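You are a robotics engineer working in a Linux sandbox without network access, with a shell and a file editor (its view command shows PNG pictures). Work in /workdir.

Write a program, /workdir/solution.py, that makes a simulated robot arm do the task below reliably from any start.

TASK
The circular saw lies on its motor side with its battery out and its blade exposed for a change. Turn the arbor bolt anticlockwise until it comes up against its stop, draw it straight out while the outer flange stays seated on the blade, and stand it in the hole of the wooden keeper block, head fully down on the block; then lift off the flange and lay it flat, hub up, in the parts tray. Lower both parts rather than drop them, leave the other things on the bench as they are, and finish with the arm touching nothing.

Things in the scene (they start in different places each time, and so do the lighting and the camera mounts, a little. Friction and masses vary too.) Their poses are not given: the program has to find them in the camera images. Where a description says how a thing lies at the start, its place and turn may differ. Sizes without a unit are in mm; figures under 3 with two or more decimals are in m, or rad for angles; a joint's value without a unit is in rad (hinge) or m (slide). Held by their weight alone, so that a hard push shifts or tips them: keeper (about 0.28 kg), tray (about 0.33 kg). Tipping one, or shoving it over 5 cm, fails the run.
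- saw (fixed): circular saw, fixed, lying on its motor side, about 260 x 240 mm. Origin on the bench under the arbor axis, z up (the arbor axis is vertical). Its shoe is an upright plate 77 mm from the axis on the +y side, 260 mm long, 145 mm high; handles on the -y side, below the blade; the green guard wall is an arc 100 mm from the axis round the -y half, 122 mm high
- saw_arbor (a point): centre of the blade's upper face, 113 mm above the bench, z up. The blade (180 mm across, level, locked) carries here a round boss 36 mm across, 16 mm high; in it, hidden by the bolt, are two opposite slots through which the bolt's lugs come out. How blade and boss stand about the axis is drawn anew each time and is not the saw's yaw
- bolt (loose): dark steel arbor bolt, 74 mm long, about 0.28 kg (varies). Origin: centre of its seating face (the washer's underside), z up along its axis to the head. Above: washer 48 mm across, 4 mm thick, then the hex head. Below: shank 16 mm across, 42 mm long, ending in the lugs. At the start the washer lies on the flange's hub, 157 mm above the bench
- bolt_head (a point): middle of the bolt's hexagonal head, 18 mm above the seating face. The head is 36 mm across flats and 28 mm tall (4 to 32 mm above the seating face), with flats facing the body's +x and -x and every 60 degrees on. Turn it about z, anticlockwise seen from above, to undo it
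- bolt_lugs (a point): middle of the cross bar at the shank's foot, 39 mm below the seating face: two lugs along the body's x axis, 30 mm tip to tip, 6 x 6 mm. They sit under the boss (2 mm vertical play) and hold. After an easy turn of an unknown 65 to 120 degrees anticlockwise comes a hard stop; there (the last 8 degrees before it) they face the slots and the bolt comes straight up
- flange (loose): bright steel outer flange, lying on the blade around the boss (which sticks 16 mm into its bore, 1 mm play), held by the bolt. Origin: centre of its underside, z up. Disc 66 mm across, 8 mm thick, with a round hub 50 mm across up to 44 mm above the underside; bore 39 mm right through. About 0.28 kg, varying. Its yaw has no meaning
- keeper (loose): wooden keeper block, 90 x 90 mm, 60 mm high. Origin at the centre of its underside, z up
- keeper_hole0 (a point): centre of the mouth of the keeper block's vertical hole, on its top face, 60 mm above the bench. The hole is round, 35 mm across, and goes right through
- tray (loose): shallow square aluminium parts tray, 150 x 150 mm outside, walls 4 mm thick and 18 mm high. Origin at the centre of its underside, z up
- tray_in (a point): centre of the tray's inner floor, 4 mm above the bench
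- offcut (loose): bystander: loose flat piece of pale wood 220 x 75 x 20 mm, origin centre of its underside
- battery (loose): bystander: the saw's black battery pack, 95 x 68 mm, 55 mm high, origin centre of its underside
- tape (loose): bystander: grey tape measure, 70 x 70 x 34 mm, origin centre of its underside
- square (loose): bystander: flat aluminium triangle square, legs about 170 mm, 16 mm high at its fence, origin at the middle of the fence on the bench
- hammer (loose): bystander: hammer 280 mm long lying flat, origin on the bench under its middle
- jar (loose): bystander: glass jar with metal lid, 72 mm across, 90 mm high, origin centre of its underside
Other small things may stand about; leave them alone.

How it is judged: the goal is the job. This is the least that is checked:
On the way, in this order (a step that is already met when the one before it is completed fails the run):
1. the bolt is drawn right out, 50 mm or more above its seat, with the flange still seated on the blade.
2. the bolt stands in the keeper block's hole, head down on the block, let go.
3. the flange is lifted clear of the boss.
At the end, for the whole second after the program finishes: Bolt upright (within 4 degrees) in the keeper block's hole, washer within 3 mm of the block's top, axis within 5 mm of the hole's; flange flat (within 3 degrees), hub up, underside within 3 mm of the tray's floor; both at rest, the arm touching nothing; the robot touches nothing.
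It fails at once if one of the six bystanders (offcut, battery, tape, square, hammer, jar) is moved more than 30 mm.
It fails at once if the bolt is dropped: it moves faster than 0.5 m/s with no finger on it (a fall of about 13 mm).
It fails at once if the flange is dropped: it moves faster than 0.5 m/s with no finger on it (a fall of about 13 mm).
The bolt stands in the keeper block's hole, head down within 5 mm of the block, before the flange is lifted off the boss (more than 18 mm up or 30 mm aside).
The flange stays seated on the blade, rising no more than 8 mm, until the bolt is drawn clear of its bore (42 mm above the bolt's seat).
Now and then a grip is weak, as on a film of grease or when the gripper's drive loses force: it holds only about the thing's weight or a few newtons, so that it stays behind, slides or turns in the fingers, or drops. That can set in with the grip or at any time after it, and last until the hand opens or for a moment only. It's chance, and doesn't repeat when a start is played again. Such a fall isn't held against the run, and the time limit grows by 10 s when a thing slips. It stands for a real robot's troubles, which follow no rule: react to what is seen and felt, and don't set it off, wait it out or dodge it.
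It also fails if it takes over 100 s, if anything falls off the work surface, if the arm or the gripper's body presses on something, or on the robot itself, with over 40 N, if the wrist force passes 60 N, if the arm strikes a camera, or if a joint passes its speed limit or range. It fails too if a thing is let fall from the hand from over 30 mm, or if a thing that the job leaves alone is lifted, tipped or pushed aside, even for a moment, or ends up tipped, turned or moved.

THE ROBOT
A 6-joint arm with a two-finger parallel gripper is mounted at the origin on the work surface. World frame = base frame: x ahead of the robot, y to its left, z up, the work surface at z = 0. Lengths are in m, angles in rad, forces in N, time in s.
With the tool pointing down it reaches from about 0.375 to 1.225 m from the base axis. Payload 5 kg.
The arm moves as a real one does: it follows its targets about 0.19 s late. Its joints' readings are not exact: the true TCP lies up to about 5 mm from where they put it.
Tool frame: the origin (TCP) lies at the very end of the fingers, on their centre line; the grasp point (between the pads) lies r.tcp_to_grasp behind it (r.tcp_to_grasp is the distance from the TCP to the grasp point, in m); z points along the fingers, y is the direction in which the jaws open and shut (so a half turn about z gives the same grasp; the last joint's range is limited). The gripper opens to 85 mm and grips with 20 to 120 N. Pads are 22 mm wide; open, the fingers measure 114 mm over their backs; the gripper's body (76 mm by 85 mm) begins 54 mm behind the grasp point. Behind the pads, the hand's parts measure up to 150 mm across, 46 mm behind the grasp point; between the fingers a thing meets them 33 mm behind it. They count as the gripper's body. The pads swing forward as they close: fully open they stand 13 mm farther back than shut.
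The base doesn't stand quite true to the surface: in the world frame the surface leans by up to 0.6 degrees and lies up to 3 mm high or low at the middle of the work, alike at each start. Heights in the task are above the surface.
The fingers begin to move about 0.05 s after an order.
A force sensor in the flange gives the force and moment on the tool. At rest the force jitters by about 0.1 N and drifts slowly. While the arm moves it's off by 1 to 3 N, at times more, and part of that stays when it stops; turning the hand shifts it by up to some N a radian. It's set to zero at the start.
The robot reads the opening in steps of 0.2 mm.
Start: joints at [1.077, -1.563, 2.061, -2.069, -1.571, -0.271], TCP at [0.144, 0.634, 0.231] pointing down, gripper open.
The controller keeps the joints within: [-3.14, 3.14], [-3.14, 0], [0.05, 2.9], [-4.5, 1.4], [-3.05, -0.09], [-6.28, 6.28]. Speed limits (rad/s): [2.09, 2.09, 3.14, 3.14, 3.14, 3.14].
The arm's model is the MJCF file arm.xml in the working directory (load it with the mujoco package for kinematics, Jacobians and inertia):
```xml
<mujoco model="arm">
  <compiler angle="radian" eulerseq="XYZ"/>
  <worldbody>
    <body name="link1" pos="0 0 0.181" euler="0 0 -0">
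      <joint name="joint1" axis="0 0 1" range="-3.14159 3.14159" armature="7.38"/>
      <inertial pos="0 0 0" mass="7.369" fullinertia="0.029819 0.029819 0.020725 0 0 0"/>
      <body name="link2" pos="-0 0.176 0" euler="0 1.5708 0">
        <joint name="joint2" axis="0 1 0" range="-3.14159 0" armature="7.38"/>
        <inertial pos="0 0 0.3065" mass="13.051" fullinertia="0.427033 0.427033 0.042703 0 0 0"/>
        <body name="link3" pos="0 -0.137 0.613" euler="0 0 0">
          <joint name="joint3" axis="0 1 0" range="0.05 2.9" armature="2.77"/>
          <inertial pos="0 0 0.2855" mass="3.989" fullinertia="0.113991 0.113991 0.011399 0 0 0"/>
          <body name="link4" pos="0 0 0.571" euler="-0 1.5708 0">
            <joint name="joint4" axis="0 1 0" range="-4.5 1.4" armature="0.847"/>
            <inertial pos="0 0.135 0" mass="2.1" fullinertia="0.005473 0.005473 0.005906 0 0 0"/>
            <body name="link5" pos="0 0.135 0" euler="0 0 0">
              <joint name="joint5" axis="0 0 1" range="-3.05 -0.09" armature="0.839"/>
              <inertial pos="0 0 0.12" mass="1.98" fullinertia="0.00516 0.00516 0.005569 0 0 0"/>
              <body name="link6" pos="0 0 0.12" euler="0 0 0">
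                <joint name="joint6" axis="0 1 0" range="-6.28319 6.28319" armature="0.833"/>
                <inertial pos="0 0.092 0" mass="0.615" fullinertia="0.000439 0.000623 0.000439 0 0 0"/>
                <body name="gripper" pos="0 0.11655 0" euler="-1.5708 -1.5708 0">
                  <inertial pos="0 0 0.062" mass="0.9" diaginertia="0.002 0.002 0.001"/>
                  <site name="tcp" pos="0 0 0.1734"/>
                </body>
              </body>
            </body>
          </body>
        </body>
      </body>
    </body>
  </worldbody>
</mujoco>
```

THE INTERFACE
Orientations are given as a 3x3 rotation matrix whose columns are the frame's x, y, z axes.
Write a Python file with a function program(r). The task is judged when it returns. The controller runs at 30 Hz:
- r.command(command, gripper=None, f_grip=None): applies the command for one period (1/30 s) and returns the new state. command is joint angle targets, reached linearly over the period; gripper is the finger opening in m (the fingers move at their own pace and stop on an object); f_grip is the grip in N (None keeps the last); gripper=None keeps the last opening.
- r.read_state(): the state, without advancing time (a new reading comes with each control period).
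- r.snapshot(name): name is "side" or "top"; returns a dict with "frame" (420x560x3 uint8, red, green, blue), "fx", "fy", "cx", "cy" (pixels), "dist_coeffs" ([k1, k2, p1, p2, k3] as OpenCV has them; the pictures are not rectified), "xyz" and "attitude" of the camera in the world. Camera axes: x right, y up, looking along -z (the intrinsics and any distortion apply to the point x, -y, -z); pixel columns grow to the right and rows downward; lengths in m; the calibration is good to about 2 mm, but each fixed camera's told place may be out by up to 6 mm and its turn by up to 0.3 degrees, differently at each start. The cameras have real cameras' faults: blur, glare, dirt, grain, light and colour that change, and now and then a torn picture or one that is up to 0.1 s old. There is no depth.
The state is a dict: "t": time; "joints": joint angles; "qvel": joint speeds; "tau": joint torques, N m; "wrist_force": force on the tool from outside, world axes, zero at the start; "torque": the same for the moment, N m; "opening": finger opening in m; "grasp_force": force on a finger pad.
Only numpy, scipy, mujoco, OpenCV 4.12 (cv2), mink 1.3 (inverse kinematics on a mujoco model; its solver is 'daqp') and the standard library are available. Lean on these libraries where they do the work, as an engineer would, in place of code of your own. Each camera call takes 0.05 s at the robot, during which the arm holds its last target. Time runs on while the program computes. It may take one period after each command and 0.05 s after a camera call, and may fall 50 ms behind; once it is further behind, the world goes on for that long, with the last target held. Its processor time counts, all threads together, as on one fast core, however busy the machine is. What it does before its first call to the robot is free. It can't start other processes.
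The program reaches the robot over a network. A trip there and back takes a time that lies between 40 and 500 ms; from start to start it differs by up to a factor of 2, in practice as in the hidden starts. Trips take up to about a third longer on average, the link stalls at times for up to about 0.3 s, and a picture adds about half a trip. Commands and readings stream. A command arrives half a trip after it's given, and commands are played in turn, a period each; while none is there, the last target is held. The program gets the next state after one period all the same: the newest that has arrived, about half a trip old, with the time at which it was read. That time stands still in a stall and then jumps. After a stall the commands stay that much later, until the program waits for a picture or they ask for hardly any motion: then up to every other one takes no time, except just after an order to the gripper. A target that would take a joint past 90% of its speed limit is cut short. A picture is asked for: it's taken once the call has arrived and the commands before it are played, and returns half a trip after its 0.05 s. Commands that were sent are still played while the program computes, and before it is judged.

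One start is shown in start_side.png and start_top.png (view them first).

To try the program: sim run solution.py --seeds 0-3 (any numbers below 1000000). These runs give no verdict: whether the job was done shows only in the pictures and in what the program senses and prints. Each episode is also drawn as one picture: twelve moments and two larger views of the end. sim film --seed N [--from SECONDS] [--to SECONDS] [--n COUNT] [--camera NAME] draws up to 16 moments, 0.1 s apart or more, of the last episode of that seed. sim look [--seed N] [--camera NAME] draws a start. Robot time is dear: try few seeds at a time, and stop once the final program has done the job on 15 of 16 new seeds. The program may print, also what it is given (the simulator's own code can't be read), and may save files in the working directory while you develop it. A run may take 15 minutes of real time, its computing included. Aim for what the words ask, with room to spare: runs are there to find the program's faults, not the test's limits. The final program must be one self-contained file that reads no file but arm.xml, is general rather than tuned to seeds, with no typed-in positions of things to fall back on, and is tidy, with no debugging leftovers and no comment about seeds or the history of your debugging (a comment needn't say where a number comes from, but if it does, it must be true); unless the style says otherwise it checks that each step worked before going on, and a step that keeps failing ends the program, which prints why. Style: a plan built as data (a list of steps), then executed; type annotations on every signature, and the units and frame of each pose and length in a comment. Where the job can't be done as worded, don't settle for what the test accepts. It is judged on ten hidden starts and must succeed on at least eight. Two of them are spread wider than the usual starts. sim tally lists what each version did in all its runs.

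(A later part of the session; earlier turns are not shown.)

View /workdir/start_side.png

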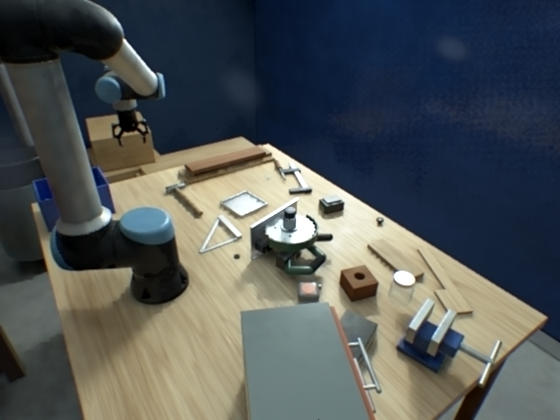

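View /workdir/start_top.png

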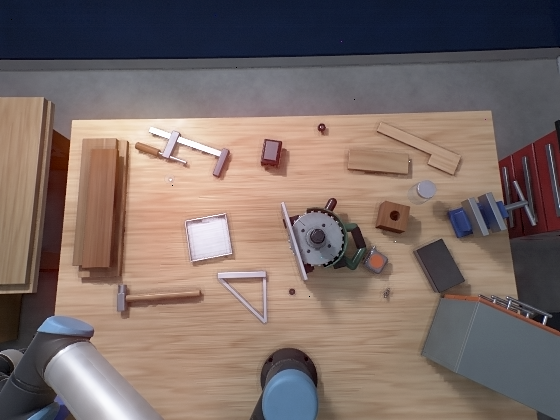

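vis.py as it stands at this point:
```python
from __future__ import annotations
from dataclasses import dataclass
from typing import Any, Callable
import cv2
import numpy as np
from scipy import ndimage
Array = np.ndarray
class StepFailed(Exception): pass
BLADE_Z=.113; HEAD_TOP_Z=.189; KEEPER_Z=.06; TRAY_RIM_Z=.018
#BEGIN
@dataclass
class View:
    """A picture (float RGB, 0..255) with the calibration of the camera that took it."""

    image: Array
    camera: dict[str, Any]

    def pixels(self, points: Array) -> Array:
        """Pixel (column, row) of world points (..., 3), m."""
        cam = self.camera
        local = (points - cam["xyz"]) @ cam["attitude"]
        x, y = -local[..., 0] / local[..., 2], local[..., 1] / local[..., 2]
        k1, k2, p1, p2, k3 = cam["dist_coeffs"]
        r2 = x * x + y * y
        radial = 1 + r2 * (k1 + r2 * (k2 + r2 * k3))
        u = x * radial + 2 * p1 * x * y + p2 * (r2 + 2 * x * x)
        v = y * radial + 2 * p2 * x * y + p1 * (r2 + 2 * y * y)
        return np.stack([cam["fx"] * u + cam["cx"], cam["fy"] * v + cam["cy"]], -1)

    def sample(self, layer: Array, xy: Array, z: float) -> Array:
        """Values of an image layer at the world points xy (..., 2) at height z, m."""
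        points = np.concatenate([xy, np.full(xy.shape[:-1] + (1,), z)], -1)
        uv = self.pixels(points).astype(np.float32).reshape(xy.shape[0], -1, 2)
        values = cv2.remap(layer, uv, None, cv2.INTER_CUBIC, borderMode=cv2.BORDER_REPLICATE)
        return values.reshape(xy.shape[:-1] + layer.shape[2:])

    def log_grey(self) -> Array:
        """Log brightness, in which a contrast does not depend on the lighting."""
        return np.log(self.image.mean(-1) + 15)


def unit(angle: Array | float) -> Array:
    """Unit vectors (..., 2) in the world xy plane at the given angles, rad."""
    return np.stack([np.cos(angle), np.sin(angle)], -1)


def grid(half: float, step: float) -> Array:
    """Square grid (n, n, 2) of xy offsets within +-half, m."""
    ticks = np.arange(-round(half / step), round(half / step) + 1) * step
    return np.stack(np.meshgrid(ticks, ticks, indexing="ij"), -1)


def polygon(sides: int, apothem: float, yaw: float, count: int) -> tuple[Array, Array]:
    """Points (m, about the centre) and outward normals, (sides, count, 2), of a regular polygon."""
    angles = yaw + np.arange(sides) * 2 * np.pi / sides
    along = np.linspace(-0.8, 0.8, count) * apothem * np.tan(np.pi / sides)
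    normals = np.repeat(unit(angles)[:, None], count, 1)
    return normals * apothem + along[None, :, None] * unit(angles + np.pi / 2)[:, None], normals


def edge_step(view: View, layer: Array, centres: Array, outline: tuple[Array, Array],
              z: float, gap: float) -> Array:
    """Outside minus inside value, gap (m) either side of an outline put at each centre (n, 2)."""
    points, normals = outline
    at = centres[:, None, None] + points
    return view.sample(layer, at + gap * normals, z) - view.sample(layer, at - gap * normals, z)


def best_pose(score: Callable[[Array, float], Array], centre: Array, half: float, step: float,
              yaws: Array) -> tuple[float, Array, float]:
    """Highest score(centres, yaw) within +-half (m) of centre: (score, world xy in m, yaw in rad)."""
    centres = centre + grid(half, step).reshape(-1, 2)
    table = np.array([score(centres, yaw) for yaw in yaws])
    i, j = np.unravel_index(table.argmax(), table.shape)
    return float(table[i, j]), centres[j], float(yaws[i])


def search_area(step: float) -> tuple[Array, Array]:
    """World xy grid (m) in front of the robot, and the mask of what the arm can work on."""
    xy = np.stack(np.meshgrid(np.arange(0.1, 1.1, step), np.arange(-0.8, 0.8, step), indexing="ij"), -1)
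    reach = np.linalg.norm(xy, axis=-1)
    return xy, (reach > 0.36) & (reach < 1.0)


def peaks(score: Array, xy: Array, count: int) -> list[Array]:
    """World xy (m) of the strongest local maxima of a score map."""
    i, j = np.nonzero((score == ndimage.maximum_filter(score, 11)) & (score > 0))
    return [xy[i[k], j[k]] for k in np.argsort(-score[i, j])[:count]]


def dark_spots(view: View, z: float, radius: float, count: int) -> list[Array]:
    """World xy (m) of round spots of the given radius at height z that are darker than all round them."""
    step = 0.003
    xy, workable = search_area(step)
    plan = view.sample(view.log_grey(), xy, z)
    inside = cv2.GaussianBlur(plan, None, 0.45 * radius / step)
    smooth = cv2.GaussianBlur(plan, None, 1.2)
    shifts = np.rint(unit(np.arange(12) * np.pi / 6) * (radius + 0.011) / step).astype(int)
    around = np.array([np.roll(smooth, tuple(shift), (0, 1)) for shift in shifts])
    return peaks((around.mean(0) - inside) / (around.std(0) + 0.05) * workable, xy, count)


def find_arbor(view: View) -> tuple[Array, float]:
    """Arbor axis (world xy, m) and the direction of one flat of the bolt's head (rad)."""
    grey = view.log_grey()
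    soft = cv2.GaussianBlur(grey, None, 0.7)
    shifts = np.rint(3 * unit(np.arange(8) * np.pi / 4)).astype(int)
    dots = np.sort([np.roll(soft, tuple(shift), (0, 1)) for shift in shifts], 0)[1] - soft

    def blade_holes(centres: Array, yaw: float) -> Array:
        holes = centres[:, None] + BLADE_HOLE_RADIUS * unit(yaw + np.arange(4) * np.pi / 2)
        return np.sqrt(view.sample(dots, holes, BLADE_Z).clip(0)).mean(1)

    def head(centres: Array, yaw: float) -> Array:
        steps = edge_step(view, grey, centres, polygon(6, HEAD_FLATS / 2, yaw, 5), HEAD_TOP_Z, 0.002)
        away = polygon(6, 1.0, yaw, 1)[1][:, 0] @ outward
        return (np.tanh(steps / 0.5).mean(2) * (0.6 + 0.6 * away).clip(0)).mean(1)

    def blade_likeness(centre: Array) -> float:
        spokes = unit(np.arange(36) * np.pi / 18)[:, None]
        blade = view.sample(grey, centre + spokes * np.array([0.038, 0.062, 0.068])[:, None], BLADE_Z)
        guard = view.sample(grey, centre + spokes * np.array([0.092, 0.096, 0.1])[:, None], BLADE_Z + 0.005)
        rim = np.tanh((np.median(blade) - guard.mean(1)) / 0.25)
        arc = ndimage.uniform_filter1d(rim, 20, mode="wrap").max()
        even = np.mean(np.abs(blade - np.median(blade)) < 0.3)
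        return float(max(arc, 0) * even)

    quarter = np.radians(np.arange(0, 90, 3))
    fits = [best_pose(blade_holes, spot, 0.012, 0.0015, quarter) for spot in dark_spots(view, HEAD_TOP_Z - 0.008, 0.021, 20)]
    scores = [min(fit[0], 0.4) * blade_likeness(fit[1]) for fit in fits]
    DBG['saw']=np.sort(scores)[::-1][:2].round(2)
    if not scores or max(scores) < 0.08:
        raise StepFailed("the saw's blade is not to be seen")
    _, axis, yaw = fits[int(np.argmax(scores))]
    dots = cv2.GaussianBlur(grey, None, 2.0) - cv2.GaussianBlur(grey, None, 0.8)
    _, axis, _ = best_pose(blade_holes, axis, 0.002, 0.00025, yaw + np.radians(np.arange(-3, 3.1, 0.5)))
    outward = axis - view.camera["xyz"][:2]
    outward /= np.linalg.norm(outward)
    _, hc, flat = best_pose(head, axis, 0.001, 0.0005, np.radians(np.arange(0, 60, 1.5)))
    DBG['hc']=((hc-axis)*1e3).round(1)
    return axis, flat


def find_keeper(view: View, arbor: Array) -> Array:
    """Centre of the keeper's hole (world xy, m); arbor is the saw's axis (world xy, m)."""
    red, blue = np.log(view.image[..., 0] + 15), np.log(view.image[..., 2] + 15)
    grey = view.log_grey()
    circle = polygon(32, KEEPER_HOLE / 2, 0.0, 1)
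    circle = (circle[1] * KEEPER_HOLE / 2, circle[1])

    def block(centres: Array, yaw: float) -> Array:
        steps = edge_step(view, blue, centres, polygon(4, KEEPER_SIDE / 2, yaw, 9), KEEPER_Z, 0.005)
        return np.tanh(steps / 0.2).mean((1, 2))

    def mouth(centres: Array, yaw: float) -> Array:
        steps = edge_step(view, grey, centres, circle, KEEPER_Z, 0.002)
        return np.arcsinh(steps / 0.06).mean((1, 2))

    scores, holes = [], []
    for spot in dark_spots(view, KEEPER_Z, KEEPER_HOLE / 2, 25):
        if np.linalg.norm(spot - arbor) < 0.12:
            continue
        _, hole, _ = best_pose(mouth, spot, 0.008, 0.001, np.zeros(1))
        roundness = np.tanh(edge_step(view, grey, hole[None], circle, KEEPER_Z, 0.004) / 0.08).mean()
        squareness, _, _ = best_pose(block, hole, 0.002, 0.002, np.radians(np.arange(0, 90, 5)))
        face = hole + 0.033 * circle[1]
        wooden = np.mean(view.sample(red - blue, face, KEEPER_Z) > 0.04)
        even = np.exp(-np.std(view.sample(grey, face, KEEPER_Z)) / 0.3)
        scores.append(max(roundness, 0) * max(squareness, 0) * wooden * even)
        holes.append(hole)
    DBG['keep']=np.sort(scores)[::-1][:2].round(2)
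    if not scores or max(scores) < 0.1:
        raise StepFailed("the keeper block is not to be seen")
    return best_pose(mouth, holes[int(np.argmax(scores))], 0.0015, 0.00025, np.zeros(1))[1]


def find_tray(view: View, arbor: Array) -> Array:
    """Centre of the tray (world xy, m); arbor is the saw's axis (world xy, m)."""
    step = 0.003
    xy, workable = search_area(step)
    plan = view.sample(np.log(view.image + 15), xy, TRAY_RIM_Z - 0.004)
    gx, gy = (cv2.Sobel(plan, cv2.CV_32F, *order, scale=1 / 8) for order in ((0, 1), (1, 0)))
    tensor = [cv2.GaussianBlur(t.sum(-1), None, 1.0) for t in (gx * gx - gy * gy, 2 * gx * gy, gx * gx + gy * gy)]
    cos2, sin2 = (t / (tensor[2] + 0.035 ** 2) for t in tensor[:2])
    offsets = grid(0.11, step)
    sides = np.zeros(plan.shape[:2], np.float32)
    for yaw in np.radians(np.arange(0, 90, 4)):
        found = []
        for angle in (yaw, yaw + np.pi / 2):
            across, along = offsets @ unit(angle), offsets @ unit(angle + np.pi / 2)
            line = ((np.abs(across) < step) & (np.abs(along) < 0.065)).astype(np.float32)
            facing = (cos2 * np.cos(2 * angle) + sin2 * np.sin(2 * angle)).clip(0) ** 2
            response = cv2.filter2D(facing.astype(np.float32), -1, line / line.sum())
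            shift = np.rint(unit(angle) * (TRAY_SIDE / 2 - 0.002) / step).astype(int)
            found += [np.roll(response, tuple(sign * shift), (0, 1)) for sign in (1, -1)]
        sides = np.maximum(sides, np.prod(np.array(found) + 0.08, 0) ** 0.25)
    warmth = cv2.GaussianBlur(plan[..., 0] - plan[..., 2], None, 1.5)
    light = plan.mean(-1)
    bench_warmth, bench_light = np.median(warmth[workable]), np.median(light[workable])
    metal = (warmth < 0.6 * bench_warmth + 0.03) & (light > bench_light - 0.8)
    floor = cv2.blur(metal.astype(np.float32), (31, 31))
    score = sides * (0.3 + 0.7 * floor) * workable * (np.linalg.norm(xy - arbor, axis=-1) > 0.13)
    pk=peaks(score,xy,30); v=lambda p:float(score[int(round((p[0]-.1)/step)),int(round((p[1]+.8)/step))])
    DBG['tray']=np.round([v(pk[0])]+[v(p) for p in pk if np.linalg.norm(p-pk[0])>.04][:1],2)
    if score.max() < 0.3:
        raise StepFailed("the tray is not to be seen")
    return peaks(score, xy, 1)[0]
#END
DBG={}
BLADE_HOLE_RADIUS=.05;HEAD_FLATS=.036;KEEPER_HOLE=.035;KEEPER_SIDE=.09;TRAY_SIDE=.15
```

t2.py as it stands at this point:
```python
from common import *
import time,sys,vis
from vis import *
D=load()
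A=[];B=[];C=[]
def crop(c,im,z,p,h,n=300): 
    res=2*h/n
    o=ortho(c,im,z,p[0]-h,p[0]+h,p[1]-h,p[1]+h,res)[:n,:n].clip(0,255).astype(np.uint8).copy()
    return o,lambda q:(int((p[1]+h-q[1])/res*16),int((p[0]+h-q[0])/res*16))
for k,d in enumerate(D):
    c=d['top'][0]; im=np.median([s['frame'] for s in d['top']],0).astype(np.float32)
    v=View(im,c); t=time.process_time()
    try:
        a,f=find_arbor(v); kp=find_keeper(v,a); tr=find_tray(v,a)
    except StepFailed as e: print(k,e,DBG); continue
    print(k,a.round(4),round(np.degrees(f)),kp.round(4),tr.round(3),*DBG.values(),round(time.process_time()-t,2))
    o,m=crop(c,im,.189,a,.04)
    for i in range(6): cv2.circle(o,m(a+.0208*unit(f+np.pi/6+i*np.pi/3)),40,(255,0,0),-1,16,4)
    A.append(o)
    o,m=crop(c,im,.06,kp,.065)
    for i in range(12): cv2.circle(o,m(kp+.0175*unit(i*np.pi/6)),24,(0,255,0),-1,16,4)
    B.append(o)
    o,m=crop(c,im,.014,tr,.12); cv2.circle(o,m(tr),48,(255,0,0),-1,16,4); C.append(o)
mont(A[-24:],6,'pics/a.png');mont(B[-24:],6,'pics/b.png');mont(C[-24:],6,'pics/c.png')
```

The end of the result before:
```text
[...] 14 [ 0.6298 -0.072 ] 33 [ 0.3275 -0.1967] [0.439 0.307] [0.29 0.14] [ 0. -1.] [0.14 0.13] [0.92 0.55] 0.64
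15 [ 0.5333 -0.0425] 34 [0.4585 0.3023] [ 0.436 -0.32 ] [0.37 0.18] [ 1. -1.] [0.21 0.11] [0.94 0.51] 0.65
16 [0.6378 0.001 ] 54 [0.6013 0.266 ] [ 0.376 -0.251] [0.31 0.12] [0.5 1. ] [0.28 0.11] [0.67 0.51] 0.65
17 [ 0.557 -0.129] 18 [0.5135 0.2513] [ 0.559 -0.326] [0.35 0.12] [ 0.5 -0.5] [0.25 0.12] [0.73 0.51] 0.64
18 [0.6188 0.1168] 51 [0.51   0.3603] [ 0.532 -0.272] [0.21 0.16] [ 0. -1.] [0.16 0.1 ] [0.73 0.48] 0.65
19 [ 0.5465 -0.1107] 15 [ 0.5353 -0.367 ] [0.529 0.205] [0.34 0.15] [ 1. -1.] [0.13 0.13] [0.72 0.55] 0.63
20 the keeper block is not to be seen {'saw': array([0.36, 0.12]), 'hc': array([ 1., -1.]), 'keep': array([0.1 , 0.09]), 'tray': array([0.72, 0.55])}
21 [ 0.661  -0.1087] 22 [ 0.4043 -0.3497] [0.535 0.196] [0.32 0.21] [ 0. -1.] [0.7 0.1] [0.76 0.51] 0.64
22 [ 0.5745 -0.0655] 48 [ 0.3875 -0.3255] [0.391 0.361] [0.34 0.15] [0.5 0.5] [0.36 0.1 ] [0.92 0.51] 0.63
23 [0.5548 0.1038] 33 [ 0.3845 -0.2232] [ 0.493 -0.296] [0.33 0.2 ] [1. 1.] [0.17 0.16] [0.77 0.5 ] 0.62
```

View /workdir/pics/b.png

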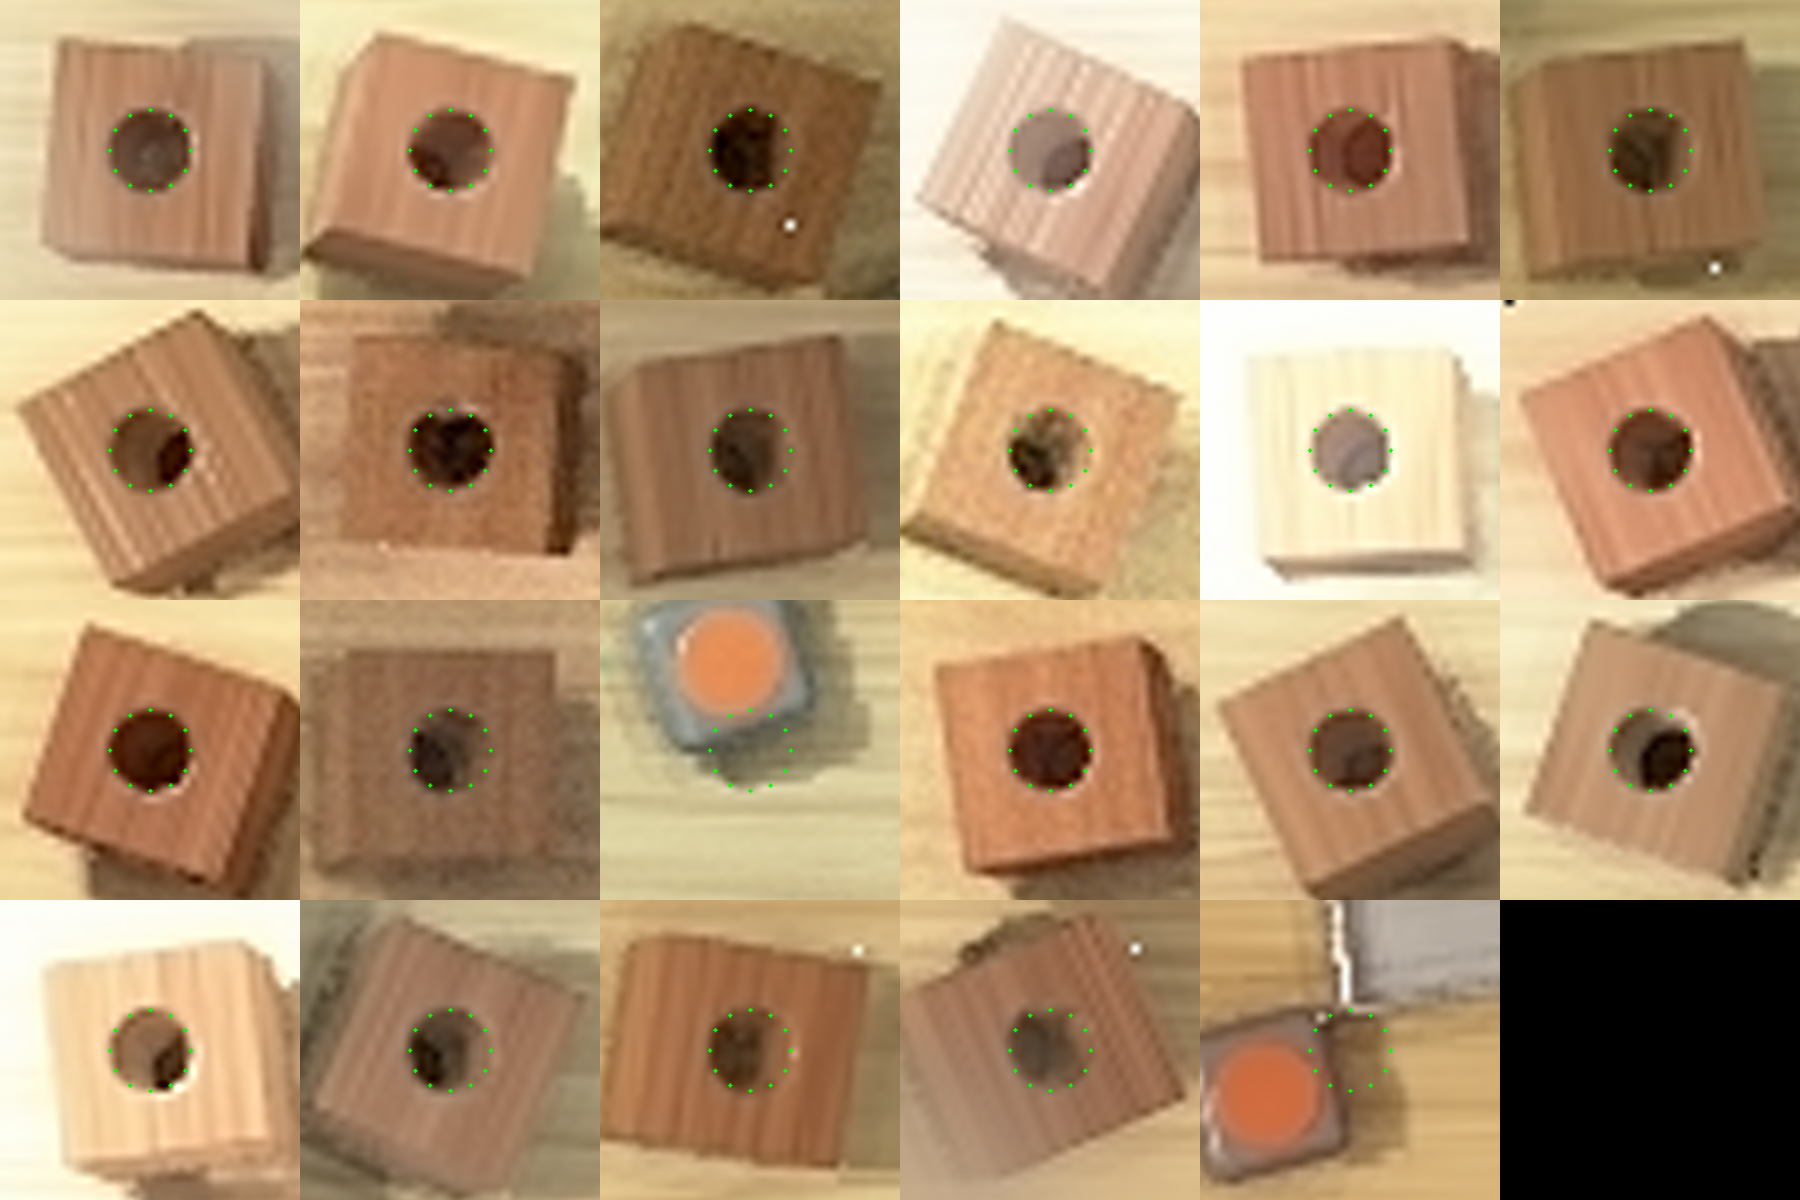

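```bash
cd /workdir; python - <<'E'
s=open('vis.py').read()
a=s.index('def find_keeper'); b=s.index('def find_tray')
s=s[:a]+'''def find_keeper(view: View, arbor: Array) -> Array:
    """Centre of the keeper's hole (world xy, m); arbor is the saw's axis (world xy, m)."""
    grey = view.log_grey()
    redness = cv2.GaussianBlur(np.log(view.image + 15) @ np.float32([1.0, -0.7, -0.3]), None, 0.7)
    spokes = unit(np.arange(32) * np.pi / 16)[:, None]
    circle = (spokes * KEEPER_HOLE / 2, spokes)

    def mouth(centres: Array, yaw: float) -> Array:
        return np.arcsinh(edge_step(view, grey, centres, circle, KEEPER_Z, 0.002) / 0.06).mean((1, 2))

    def likeness(hole: Array) -> float:
        face = hole + spokes * np.array([0.026, 0.033, 0.039])[:, None]
        bench = hole + spokes * np.array([0.075, 0.085, 0.095])[:, None]
        redder = view.sample(redness, face, KEEPER_Z) - np.median(view.sample(redness, bench, KEEPER_Z))
        wooden = np.tanh(np.percentile(redder, 15) / 0.04)
        roundness = np.tanh(edge_step(view, grey, hole[None], circle, KEEPER_Z, 0.004) / 0.08).mean()
        even = np.exp(-np.std(view.sample(grey, face, KEEPER_Z)) / 0.4)
        return float((0.2 + 0.8 * max(wooden, 0)) * max(roundness, 0) * even)

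    holes = [best_pose(mouth, spot, 0.008, 0.001, np.zeros(1))[1]
             for spot in dark_spots(view, KEEPER_Z, KEEPER_HOLE / 2, 25) if np.linalg.norm(spot - arbor) > 0.12]
    scores = [likeness(hole) for hole in holes]
    DBG['keep']=np.sort(scores)[::-1][:2].round(2)
    if not scores or max(scores) < 0.15:
        raise StepFailed("the keeper block is not to be seen")
    return best_pose(mouth, holes[int(np.argmax(scores))], 0.0015, 0.00025, np.zeros(1))[1]


'''+s[b:]
s=s.replace("""    outward = axis -""","""    DBG['holes']=[]
    for k in range(4):
        u=unit(yaw+k*np.pi/2)
        sc,p,_=best_pose(lambda c,y:view.sample(dots,c[:,None],BLADE_Z)[:,0],axis+.05*u,.004,.00025,[0])
        DBG['holes'].append((round(sc,2),round(float((p-axis)@u*1e3),1),round(float((p-axis)@unit(yaw+k*np.pi/2+np.pi/2)*1e3),1)))
    outward = axis -""")
open('vis.py','w').write(s)
E
python t2.py
```

```text
0 [ 0.515  -0.0972] 34 [0.5225 0.236 ] [ 0.544 -0.38 ] [0.38 0.11] [(0.44, 49.8, -0.5), (0.47, 50.5, -0.5), (0.5, 49.6, 0.0), (0.46, 50.0, 0.0)] [1. 0.] [0.85 0.3 ] [0.83 0.54] 0.61
1 [ 0.483  -0.0825] 29 [ 0.6215 -0.321 ] [0.532 0.385] [0.37 0.16] [(0.41, 49.6, 0.4), (0.42, 49.8, 0.1), (0.39, 49.6, 1.0), (0.39, 49.5, 0.2)] [-0.5 -1. ] [0.93 0.16] [0.82 0.55] 0.61
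2 [0.648  0.0108] 57 [ 0.4835 -0.382 ] [0.478 0.337] [0.34 0.18] [(0.57, 50.3, -0.6), (0.6, 49.7, -1.7), (0.59, 50.3, -1.4), (0.77, 50.4, -1.2)] [1. 0.] [0.82 0.2 ] [0.9 0.5] 0.59
3 [0.4963 0.0763] 33 [0.5473 0.2963] [ 0.544 -0.413] [0.36 0.13] [(0.44, 49.6, 0.4), (0.46, 49.7, 1.4), (0.51, 49.4, 0.5), (0.51, 49.7, 1.4)] [ 1. -1.] [0.83 0.23] [0.83 0.56] 0.61
4 [0.632  0.0125] 30 [0.3808 0.2485] [ 0.541 -0.233] [0.35 0.18] [(0.45, 49.9, 0.6), (0.39, 50.6, 0.4), (0.46, 49.9, 0.6), (0.5, 50.2, 1.0)] [ 0. -1.] [0.91 0.24] [0.75 0.53] 0.58
5 [ 0.6395 -0.0542] 24 [ 0.4965 -0.3455] [0.511 0.427] [0.26 0.15] [(0.42, 49.6, -1.3), (0.45, 50.0, -1.6), (0.48, 49.8, -1.1), (0.45, 49.9, -0.9)] [-0.5 -1. ] [0.92 0.23] [0.63 0.54] 0.57
6 [ 0.6143 -0.0035] 0 [0.4718 0.3758] [ 0.535 -0.332] [0.32 0.18] [(0.55, 50.3, 1.2), (0.56, 50.1, 1.1), (0.55, 49.3, 1.1), (0.56, 50.6, -0.3)] [-0.5  1. ] [0.86 0.22] [0.82 0.53] 0.55
7 [0.4823 0.0708] 58 [0.4158 0.2825] [ 0.529 -0.233] [0.38 0.15] [(0.66, 50.5, -0.9), (0.63, 49.9, -0.8), (0.62, 50.1, -0.5), (0.7, 49.7, -1.1)] [ 1. -1.] [0.84 0.29] [0.87 0.5 ] 0.56
8 [0.47   0.0578] 46 [ 0.5705 -0.329 ] [0.469 0.301] [0.37 0.12] [(0.66, 50.1, -0.5), (0.54, 50.1, -0.8), (0.67, 50.4, -0.6), (0.68, 50.4, -0.3)] [ 1. -1.] [0.89 0.38] [0.8  0.49] 0.59
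9 [0.5478 0.0318] 51 [ 0.5668 -0.2902] [0.442 0.28 ] [0.36 0.21] [(0.58, 49.9, 0.3), (0.51, 50.1, -0.3), (0.6, 50.4, 0.6), (0.62, 49.8, 0.1)] [ 1. -1.] [0.89 0.18] [0.77 0.47] 0.59
10 [ 0.534  -0.0467] 22 [0.5748 0.2328] [ 0.619 -0.326] [0.35 0.09] [(0.31, 50.1, 0.8), (0.3, 50.2, 0.4), (0.28, 49.9, 0.3), (0.26, 50.4, 0.3)] [ 0. -1.] [0.92 0.25] [0.61 0.42] 0.58
11 [0.6513 0.0513] 44 [0.5408 0.3318] [ 0.424 -0.224] [0.33 0.21] [(0.44, 50.3, 1.4), (0.49, 49.5, 0.6), (0.47, 49.5, 1.4), (0.46, 49.9, 0.2)] [ 0.5 -1. ] [0.91 0.15] [0.67 0.53] 0.59
12 [0.585 0.137] 9 [0.5555 0.3493] [ 0.616 -0.293] [0.33 0.16] [(0.59, 50.6, -0.0), (0.5, 51.0, -0.3), (0.63, 49.9, 0.3), (0.64, 51.1, 0.8)] [ 1. -1.] [0.9  0.16] [0.87 0.52] 0.6
13 [0.575  0.0608] 54 [ 0.5108 -0.3172] [0.496 0.271] [0.33 0.14] [(0.55, 50.4, -1.4), (0.53, 49.9, -1.3), (0.5, 50.9, -0.5), (0.39, 49.6, -0.7)] [ 1. -1.] [0.87 0.25] [0.97 0.55] 0.57
14 [ 0.6298 -0.072 ] 33 [ 0.602  -0.3682] [0.439 0.307] [0.29 0.14] [(0.55, 50.5, -0.9), (0.55, 50.3, -1.2), (0.5, 50.6, -1.4), (0.47, 50.2, -1.0)] [ 0. -1.] [0.9  0.17] [0.92 0.55] 0.57
15 [ 0.5333 -0.0425] 34 [0.4585 0.3023] [ 0.436 -0.32 ] [0.37 0.18] [(0.5, 50.3, -1.3), (0.58, 50.0, -0.9), (0.58, 49.8, -1.6), (0.58, 50.3, -1.3)] [ 1. -1.] [0.87 0.13] [0.94 0.51] 0.56
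16 [0.6378 0.001 ] 54 [0.6013 0.266 ] [ 0.376 -0.251] [0.31 0.12] [(0.62, 49.6, 0.4), (0.62, 50.3, 0.7), (0.62, 49.8, 0.5), (0.64, 50.4, 0.4)] [0.5 1. ] [0.89 0.16] [0.67 0.51] 0.56
17 [ 0.557 -0.129] 18 [0.5135 0.2513] [ 0.559 -0.326] [0.35 0.12] [(0.56, 50.2, 1.1), (0.51, 50.3, 1.7), (0.48, 50.1, 1.5), (0.59, 50.6, 1.7)] [ 0.5 -0.5] [0.92 0.21] [0.73 0.51] 0.56
18 [0.6188 0.1168] 51 [0.51   0.3603] [ 0.532 -0.272] [0.21 0.16] [(0.44, 50.7, 2.1), (-0.0, 46.7, -4.6), (0.01, 46.7, -4.6), (0.35, 50.4, 0.6)] [ 0. -1.] [0.92 0.16] [0.73 0.48] 0.56
19 [ 0.5465 -0.1107] 15 [ 0.5353 -0.367 ] [0.529 0.205] [0.34 0.15] [(0.48, 49.9, 0.3), (0.52, 50.1, 0.2), (0.51, 50.4, 0.4), (0.57, 49.9, 0.3)] [ 1. -1.] [0.87 0.28] [0.72 0.55] 0.55
20 [0.5663 0.0318] 48 [0.4985 0.4193] [ 0.547 -0.275] [0.36 0.12] [(0.4, 49.8, 0.3), (0.45, 50.1, 0.5), (0.45, 49.8, 1.3), (0.48, 49.8, 0.3)] [ 1. -1.] [0.77 0.2 ] [0.88 0.49] 0.58
21 [ 0.661  -0.1087] 22 [ 0.4043 -0.3497] [0.535 0.196] [0.32 0.21] [(0.44, 50.3, -0.4), (0.51, 50.4, -0.8), (0.47, 50.4, -0.2), (0.52, 50.0, -0.6)] [ 0. -1.] [0.86 0.18] [0.76 0.51] 0.59
22 [ 0.5745 -0.0655] 48 [ 0.3875 -0.3255] [0.391 0.361] [0.34 0.15] [(0.53, 49.8, -0.2), (0.57, 50.0, 0.0), (0.53, 50.0, 0.0), (0.56, 50.0, -0.2)] [0.5 0.5] [0.75 0.12] [0.92 0.51] 0.56
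23 [0.5548 0.1038] 33 [0.4688 0.3338] [ 0.493 -0.296] [0.33 0.2 ] [(0.39, 49.6, -0.6), (0.4, 50.3, -0.4), (0.54, 50.1, -0.5), (0.46, 49.6, -0.6)] [1. 1.] [0.9  0.16] [0.77 0.5 ] 0.58
```

```bash
cd /workdir; python - <<'E'
s=open('vis.py').read()
a=s.index('def dark_spots'); b=s.index('def find_keeper')
s=s[:a]+'''def shifted(plan: Array, offset: Array, step: float) -> Array:
    """A plan view with cells of size step (m), read at an xy offset (m) from each cell."""
    return np.roll(plan, tuple(-np.rint(offset / step).astype(int)), (0, 1))


def find_arbor(view: View) -> Array:
    """The arbor axis (world xy, m): the middle of the four holes in the blade, under a dark bolt."""
    grey = view.log_grey()
    soft = cv2.GaussianBlur(grey, None, 0.8)
    around = np.sort([shifted(soft, 3 * spoke, 1) for spoke in unit(np.arange(8) * np.pi / 4)], 0)
    isolated_dots = np.sqrt((around[1] - soft).clip(0, 0.5))
    smooth_dots = cv2.GaussianBlur(grey, None, 2.0) - soft
    spokes = unit(np.arange(36) * np.pi / 18)[:, None]

    def holes(yaw: float) -> Array:
        return BLADE_HOLE_RADIUS * unit(yaw + np.arange(4) * np.pi / 2)

    def pattern(centres: Array, yaw: float) -> Array:
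        return view.sample(smooth_dots, centres[:, None] + holes(yaw), BLADE_Z).mean(1)

    def likeness(centre: Array) -> float:
        blade = view.sample(grey, centre + spokes * np.array([0.038, 0.062, 0.068])[:, None], BLADE_Z)
        guard = view.sample(grey, centre + spokes * np.array([0.092, 0.096, 0.1])[:, None], BLADE_Z)
        head = view.sample(grey, centre + spokes * np.array([0.006, 0.014])[:, None], HEAD_TOP_Z)
        level = np.median(blade)
        arc = ndimage.uniform_filter1d(np.tanh((level - guard.mean(1)) / 0.25), 20, mode="wrap").max()
        dark = np.tanh((level - np.median(head)) / 0.2)
        return float(max(arc, 0) * max(dark, 0) * np.mean(np.abs(blade - level) < 0.4))

    step = 0.002
    xy, workable = search_area(step)
    plan = view.sample(isolated_dots, xy, BLADE_Z)
    quarter = np.radians(np.arange(0, 90, 3))
    found = np.max([sum(shifted(plan, hole, step) for hole in holes(yaw)) for yaw in quarter], 0) / 4
    candidates = peaks(found * workable, xy, 40)
    scores = [value * likeness(centre) for value, centre in candidates]
    DBG['saw']=np.sort(scores)[::-1][:2].round(2)
    if not scores or max(scores) < 0.1:
        raise StepFailed("the saw's blade is not to be seen")
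    _, axis, yaw = best_pose(pattern, candidates[int(np.argmax(scores))][1], 0.003, 0.001, quarter)
    return best_pose(pattern, axis, 0.001, 0.00025, yaw + np.radians(np.arange(-2, 2.1, 0.5)))[1]


def find_flat(view: View, arbor: Array) -> float:
    """Rough direction (rad, world) of a flat of the bolt's head; arbor is its axis (world xy, m)."""
    grey = view.log_grey()
    outward = arbor - view.camera["xyz"][:2]
    outward /= np.linalg.norm(outward)

    def head(centres: Array, yaw: float) -> Array:
        outline = polygon(6, HEAD_FLATS / 2, yaw, 7)
        against_blade = (0.6 + 0.6 * outline[1] @ outward).clip(0)
        steps = edge_step(view, grey, centres, outline, HEAD_TOP_Z, 0.002)
        return (np.tanh(steps / 0.5) * against_blade).mean((1, 2))

    return best_pose(head, arbor, 0.001, 0.0005, np.radians(np.arange(0, 60, 1.5)))[2]


'''+s[b:]
s=s.replace('''-> list[Array]:
    """World xy (m) of the strongest local maxima of a score map."""''','''-> list[tuple[float, Array]]:
    """The strongest local maxima of a score map, as (score, world xy in m)."""''')
s=s.replace("return [xy[i[k], j[k]] for k","return [(float(score[i[k], j[k]]), xy[i[k], j[k]]) for k")
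s=s.replace('''    holes = [best_pose(mouth, spot, 0.008, 0.001, np.zeros(1))[1]
             for spot in dark_spots(view, KEEPER_Z, KEEPER_HOLE / 2, 25) if np.linalg.norm(spot - arbor) > 0.12]
''','''    step = 0.003
    xy, workable = search_area(step)
    plan = view.sample(grey, xy, KEEPER_Z)
    smooth = cv2.GaussianBlur(plan, None, 1.2)
    around = np.array([shifted(smooth, 0.029 * spoke, step) for spoke in spokes[::2, 0]])
    spots = (around.mean(0) - cv2.GaussianBlur(plan, None, 2.6)) / (around.std(0) + 0.05)
    spots *= workable & (np.linalg.norm(xy - arbor, axis=-1) > 0.12)
    holes = [best_pose(mouth, spot, 0.008, 0.001, np.zeros(1))[1] for _, spot in peaks(spots, xy, 25)]
''')
s=s.replace("max(scores) < 0.15","max(scores) < 0.3")
s=s.replace("""            shift = np.rint(unit(angle) * (TRAY_SIDE / 2 - 0.002) / step).astype(int)
            found += [np.roll(response, tuple(sign * shift), (0, 1)) for sign in (1, -1)]""","""            found += [shifted(response, sign * (TRAY_SIDE / 2 - 0.002) * unit(angle), step) for sign in (1, -1)]""")
a=s.index("    pk=peaks(score"); b=s.index("    if score.max() < 0.3")
s=s[:a]+"    pk=peaks(score,xy,30); DBG['tray']=np.round([pk[0][0]]+[v for v,p in pk if np.linalg.norm(p-pk[0][1])>.04][:1],2)\n"+s[b:]
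s=s.replace("return peaks(score, xy, 1)[0]","return peaks(score, xy, 1)[0][1]")
open('vis.py','w').write(s)
E
sed -i 's/a,f=find_arbor(v);/a=find_arbor(v); f=find_flat(v,a);/' t2.py; python t2.py
cat > exp1.py <<'E'
import mujoco, mink, pickle, time
class Arm:
    def __init__(s,r):
        s.r=r; s.m=mujoco.MjModel.from_xml_path('arm.xml'); s.c=mink.Configuration(s.m); s.f=mink.Configuration(s.m)
        s.task=mink.FrameTask('tcp','site',1.,1.); s.st=r.read_state(); s.c.update(s.st['joints'])
        T=s.c.get_transform_frame_to_world('tcp','site'); R=T.rotation().as_matrix()
        s.p=np.r_[T.translation(),np.arctan2(R[1,1],R[0,1])]; s.log=[]; s.g=.085; s.fg=20; s.tag=''
    def tick(s):
        y=np.r_[unit(s.p[3]),0]; z=np.array([0,0,-1.]); R=np.c_[np.cross(y,z),y,z]
        s.task.set_target(mink.SE3.from_rotation_and_translation(mink.SO3.from_matrix(R),s.p[:3]))
        for _ in range(2): s.c.integrate_inplace(mink.solve_ik(s.c,[s.task],1.,'daqp',1e-9,limits=[]),1.)
        s.st=st=s.r.command(s.c.q,s.g,s.fg); s.f.update(st['joints'])
        T=s.f.get_transform_frame_to_world('tcp','site'); R=T.rotation().as_matrix()
        s.m_=np.r_[T.translation(),np.arctan2(R[1,1],R[0,1])]
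        s.log.append(np.r_[st['t'],s.p,s.m_,st['wrist_force'],st['torque'],st['opening'],st['grasp_force'],s.g])
    def wait(s,t):
        for _ in range(int(t*30)): s.tick()
    def move(s,p,T):
        a=s.p.copy(); n=int(T*30)
        for i in range(1,n+1):
            u=i/n; s.p=a+(np.array(p)-a)*u*u*(3-2*u); s.tick()
def program(r):
    A=Arm(r); sn=[r.snapshot('top') for _ in range(4)]
    v=View(np.median([x['frame'] for x in sn],0).astype(np.float32),sn[0])
    a=find_arbor(v); f=find_flat(v,a); print(a,f,A.p)
    f+=np.round((0-f)/(np.pi/3))*np.pi/3 + np.round(A.p[3]/np.pi)*np.pi
    try:
        A.g=0.; A.move([*A.p[:2],.3,A.p[3]],.7); A.move([*a,.26,f],2.5); A.move([*a,.2,f],1); A.wait(.6)
        F0=A.st['wrist_force']
        while A.st['wrist_force'][2]-F0[2]<3 and A.p[2]>.17: A.p[2]-=.004/30; A.tick()
        z=A.m_[2]; print('top',z,A.p[2]); A.wait(.6); A.move([*a,z+.005,f],.4); A.g=.07; A.wait(.8)
        A.move([*a,z-.022,f],.8); A.wait(.5); F0=A.st['wrist_force']
        for df in (0,np.pi/3):
            A.move([*A.p[:3],f+df],1); A.wait(.5);F0=A.st['wrist_force']
            A.g=0.02; A.wait(1.2)
            for k in range(100):
                u=unit(A.p[3]); F=(A.st['wrist_force']-F0)[:2]@u
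                A.p[:2]+=u*np.clip(F*.0001,-.003,.003)/30; A.tick()
            print(A.p,A.st['opening'])
            if df==0: A.g=.06; A.wait(.6)
        A.fg=40; A.wait(.5); T0=A.st['torque'][2]
        for k in range(30*7):
            A.p[3]+=np.radians(20)/30; F=(A.st['wrist_force']-F0)[:2]; A.p[:2]+=np.clip(F*.00005,-.003,.003)/30; A.tick()
            if abs(A.st['torque'][2]-T0)>.8: break
        A.wait(1); y=A.p[3]; A.move([*A.p[:3],y-.15],1.5); A.wait(.5)
        for k in range(30*6):
            A.p[2]+=(.004 if k<60 else .02)/30; A.tick()
            if A.st['wrist_force'][2]-F0[2]<-12: break
        A.wait(1)
    finally: np.save('data/log.npy',np.array(A.log))
E
cat vis.py exp1.py > e.py; sim run e.py --seeds 0
cat > plot.py <<'E'
import numpy as np,cv2,sys
def plot(L,t0=0,t1=1e9,f='pics/p.png'):
    L=L[(L[:,0]>=t0)&(L[:,0]<=t1)]; t=L[:,0]
    P=[('xy mm cmd/meas',np.c_[L[:,1:3]-L[-1,1:3],L[:,5:7]-L[-1,1:3]]*1e3),('z',L[:,[3,7]]*1e3),('yaw',np.degrees(np.unwrap(L[:,[4,8]],axis=0))),('F',L[:,9:12]),('Txy',L[:,12:14]),('Tz',L[:,14:15]),('open',L[:,15:16]*1e3),('gf',L[:,16:17])]
    H=170;W=1700;im=np.full((H*len(P)+20,W,3),255,np.uint8);C=[(0,0,220),(0,150,0),(220,0,0),(0,140,220)]
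    X=lambda t_:70+(t_-t[0])/(t[-1]-t[0])*(W-80)
    for k in np.arange(np.ceil(t[0]),t[-1],1 if t[-1]-t[0]<40 else 2):
        cv2.line(im,(int(X(k)),0),(int(X(k)),H*len(P)),(225,)*3);cv2.putText(im,str(int(k)),(int(X(k))-8,H*len(P)+14),0,.45,0)
    for i,(n,Y) in enumerate(P):
        lo,hi=Y.min(),Y.max()+1e-9;y=lambda v:i*H+H-8-(v-lo)/(hi-lo)*(H-16)
        for v in np.linspace(lo,hi,5): cv2.line(im,(70,int(y(v))),(W,int(y(v))),(225,)*3);cv2.putText(im,'%.2f'%v,(2,int(y(v))+4),0,.4,0)
        for j in range(Y.shape[1]): cv2.polylines(im,[np.c_[X(t),y(Y[:,j])].astype(np.int32)],False,C[j],1,16)
        cv2.putText(im,n,(80,i*H+20),0,.6,0)
    cv2.imwrite(f,im)
if __name__=='__main__': plot(np.load(sys.argv[1]),*map(float,sys.argv[2:]))
E
python plot.py data/log.npy 6.5
```

View /workdir/pics/p.png

```text
0 [ 0.515  -0.0972] 36 [0.5225 0.236 ] [ 0.544 -0.38 ] [0.71 0.22] [0.85 0.22] [0.83 0.54] 0.57
1 [ 0.483  -0.0825] 33 [ 0.6215 -0.321 ] [0.532 0.385] [0.71 0.18] [0.93 0.16] [0.82 0.55] 0.55
2 [0.648  0.0108] 57 [ 0.4835 -0.382 ] [0.478 0.337] [0.67 0.22] [0.82 0.2 ] [0.9 0.5] 0.52
3 [0.4965 0.0763] 44 [0.5473 0.2963] [ 0.544 -0.413] [0.72 0.25] [0.83 0.23] [0.83 0.56] 0.56
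4 [0.632  0.0125] 27 [0.3808 0.2485] [ 0.541 -0.233] [0.67 0.22] [0.91 0.24] [0.75 0.53] 0.56
5 [ 0.6395 -0.0542] 24 [ 0.4965 -0.3455] [0.511 0.427] [0.62 0.21] [0.92 0.29] [0.63 0.54] 0.55
6 [ 0.6143 -0.0035] 56 [0.4718 0.3758] [ 0.535 -0.332] [0.66 0.17] [0.86 0.21] [0.82 0.53] 0.55
7 [0.4823 0.0708] 58 [0.4158 0.2825] [ 0.529 -0.233] [0.78 0.22] [0.84 0.29] [0.87 0.5 ] 0.54
8 [0.47   0.0578] 48 [ 0.5705 -0.329 ] [0.469 0.301] [0.85 0.26] [0.89 0.38] [0.8  0.49] 0.52
9 [0.5478 0.0318] 50 [ 0.5668 -0.2902] [0.442 0.28 ] [0.75 0.25] [0.89 0.18] [0.77 0.47] 0.56
10 [ 0.534  -0.0467] 21 [0.5748 0.2328] [ 0.619 -0.326] [0.5  0.16] [0.92 0.25] [0.61 0.42] 0.55
11 [0.6513 0.0513] 45 [0.5408 0.3318] [ 0.424 -0.224] [0.66 0.19] [0.91 0.15] [0.67 0.53] 0.55
12 [0.5855 0.137 ] 10 [0.5555 0.3493] [ 0.616 -0.293] [0.63 0.18] [0.9  0.16] [0.87 0.52] 0.54
13 [0.575  0.0608] 54 [ 0.5108 -0.3172] [0.496 0.271] [0.69 0.22] [0.87 0.25] [0.97 0.55] 0.59
14 [ 0.6298 -0.072 ] 32 [ 0.602  -0.3682] [0.439 0.307] [0.66 0.19] [0.9  0.17] [0.92 0.55] 0.55
15 [ 0.5333 -0.0425] 33 [0.4585 0.3023] [ 0.436 -0.32 ] [0.72 0.17] [0.87 0.33] [0.94 0.51] 0.55
16 [0.6378 0.001 ] 53 [0.6013 0.266 ] [ 0.376 -0.251] [0.7 0.2] [0.89 0.16] [0.67 0.51] 0.55
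17 [ 0.557 -0.129] 20 [0.5135 0.2513] [ 0.559 -0.326] [0.71 0.22] [0.92 0.21] [0.73 0.51] 0.59
18 [0.6415 0.12  ] 9 [0.51   0.3603] [ 0.532 -0.272] [0.58 0.21] [0.92 0.16] [0.73 0.48] 0.55
19 [ 0.5465 -0.1107] 15 [ 0.5353 -0.367 ] [0.529 0.205] [0.8  0.17] [0.87 0.24] [0.72 0.55] 0.53
20 [0.5663 0.0318] 38 [0.4985 0.4193] [ 0.547 -0.275] [0.69 0.18] [0.77 0.23] [0.88 0.49] 0.56
21 [ 0.661  -0.1087] 22 [ 0.4043 -0.3497] [0.535 0.196] [0.7  0.17] [0.86 0.18] [0.76 0.51] 0.61
22 [ 0.5745 -0.0655] 50 [ 0.3875 -0.3255] [0.391 0.361] [0.69 0.17] [0.75 0.14] [0.92 0.51] 0.55
23 [0.5548 0.1038] 33 [0.4688 0.3338] [ 0.493 -0.296] [0.67 0.2 ] [0.9  0.16] [0.77 0.5 ] 0.54
seed 0: ran (41.51 s, 0.13 s of it while the program computed)
  peaks (forces smoothed over 0.04 s; joint_speed as a share of its limit): {'wrist_N': 15.36, 'joint_speed': 0.58}
  printed:
    [ 0.515   -0.09725] 0.6283185307179586 [ 0.14363584  0.63394594  0.23133996 -0.22278651]
    top 0.192353268442374 0.19119999999999915
    [ 0.51502044 -0.0972591   0.17035327 -0.41887902] 0.035916000000000003
    [ 0.51504586 -0.09724063  0.17035327  0.62831853] 0.035588
seed 0 drawn, picture: /workdir/pics/film_25_0.png
1 run
```

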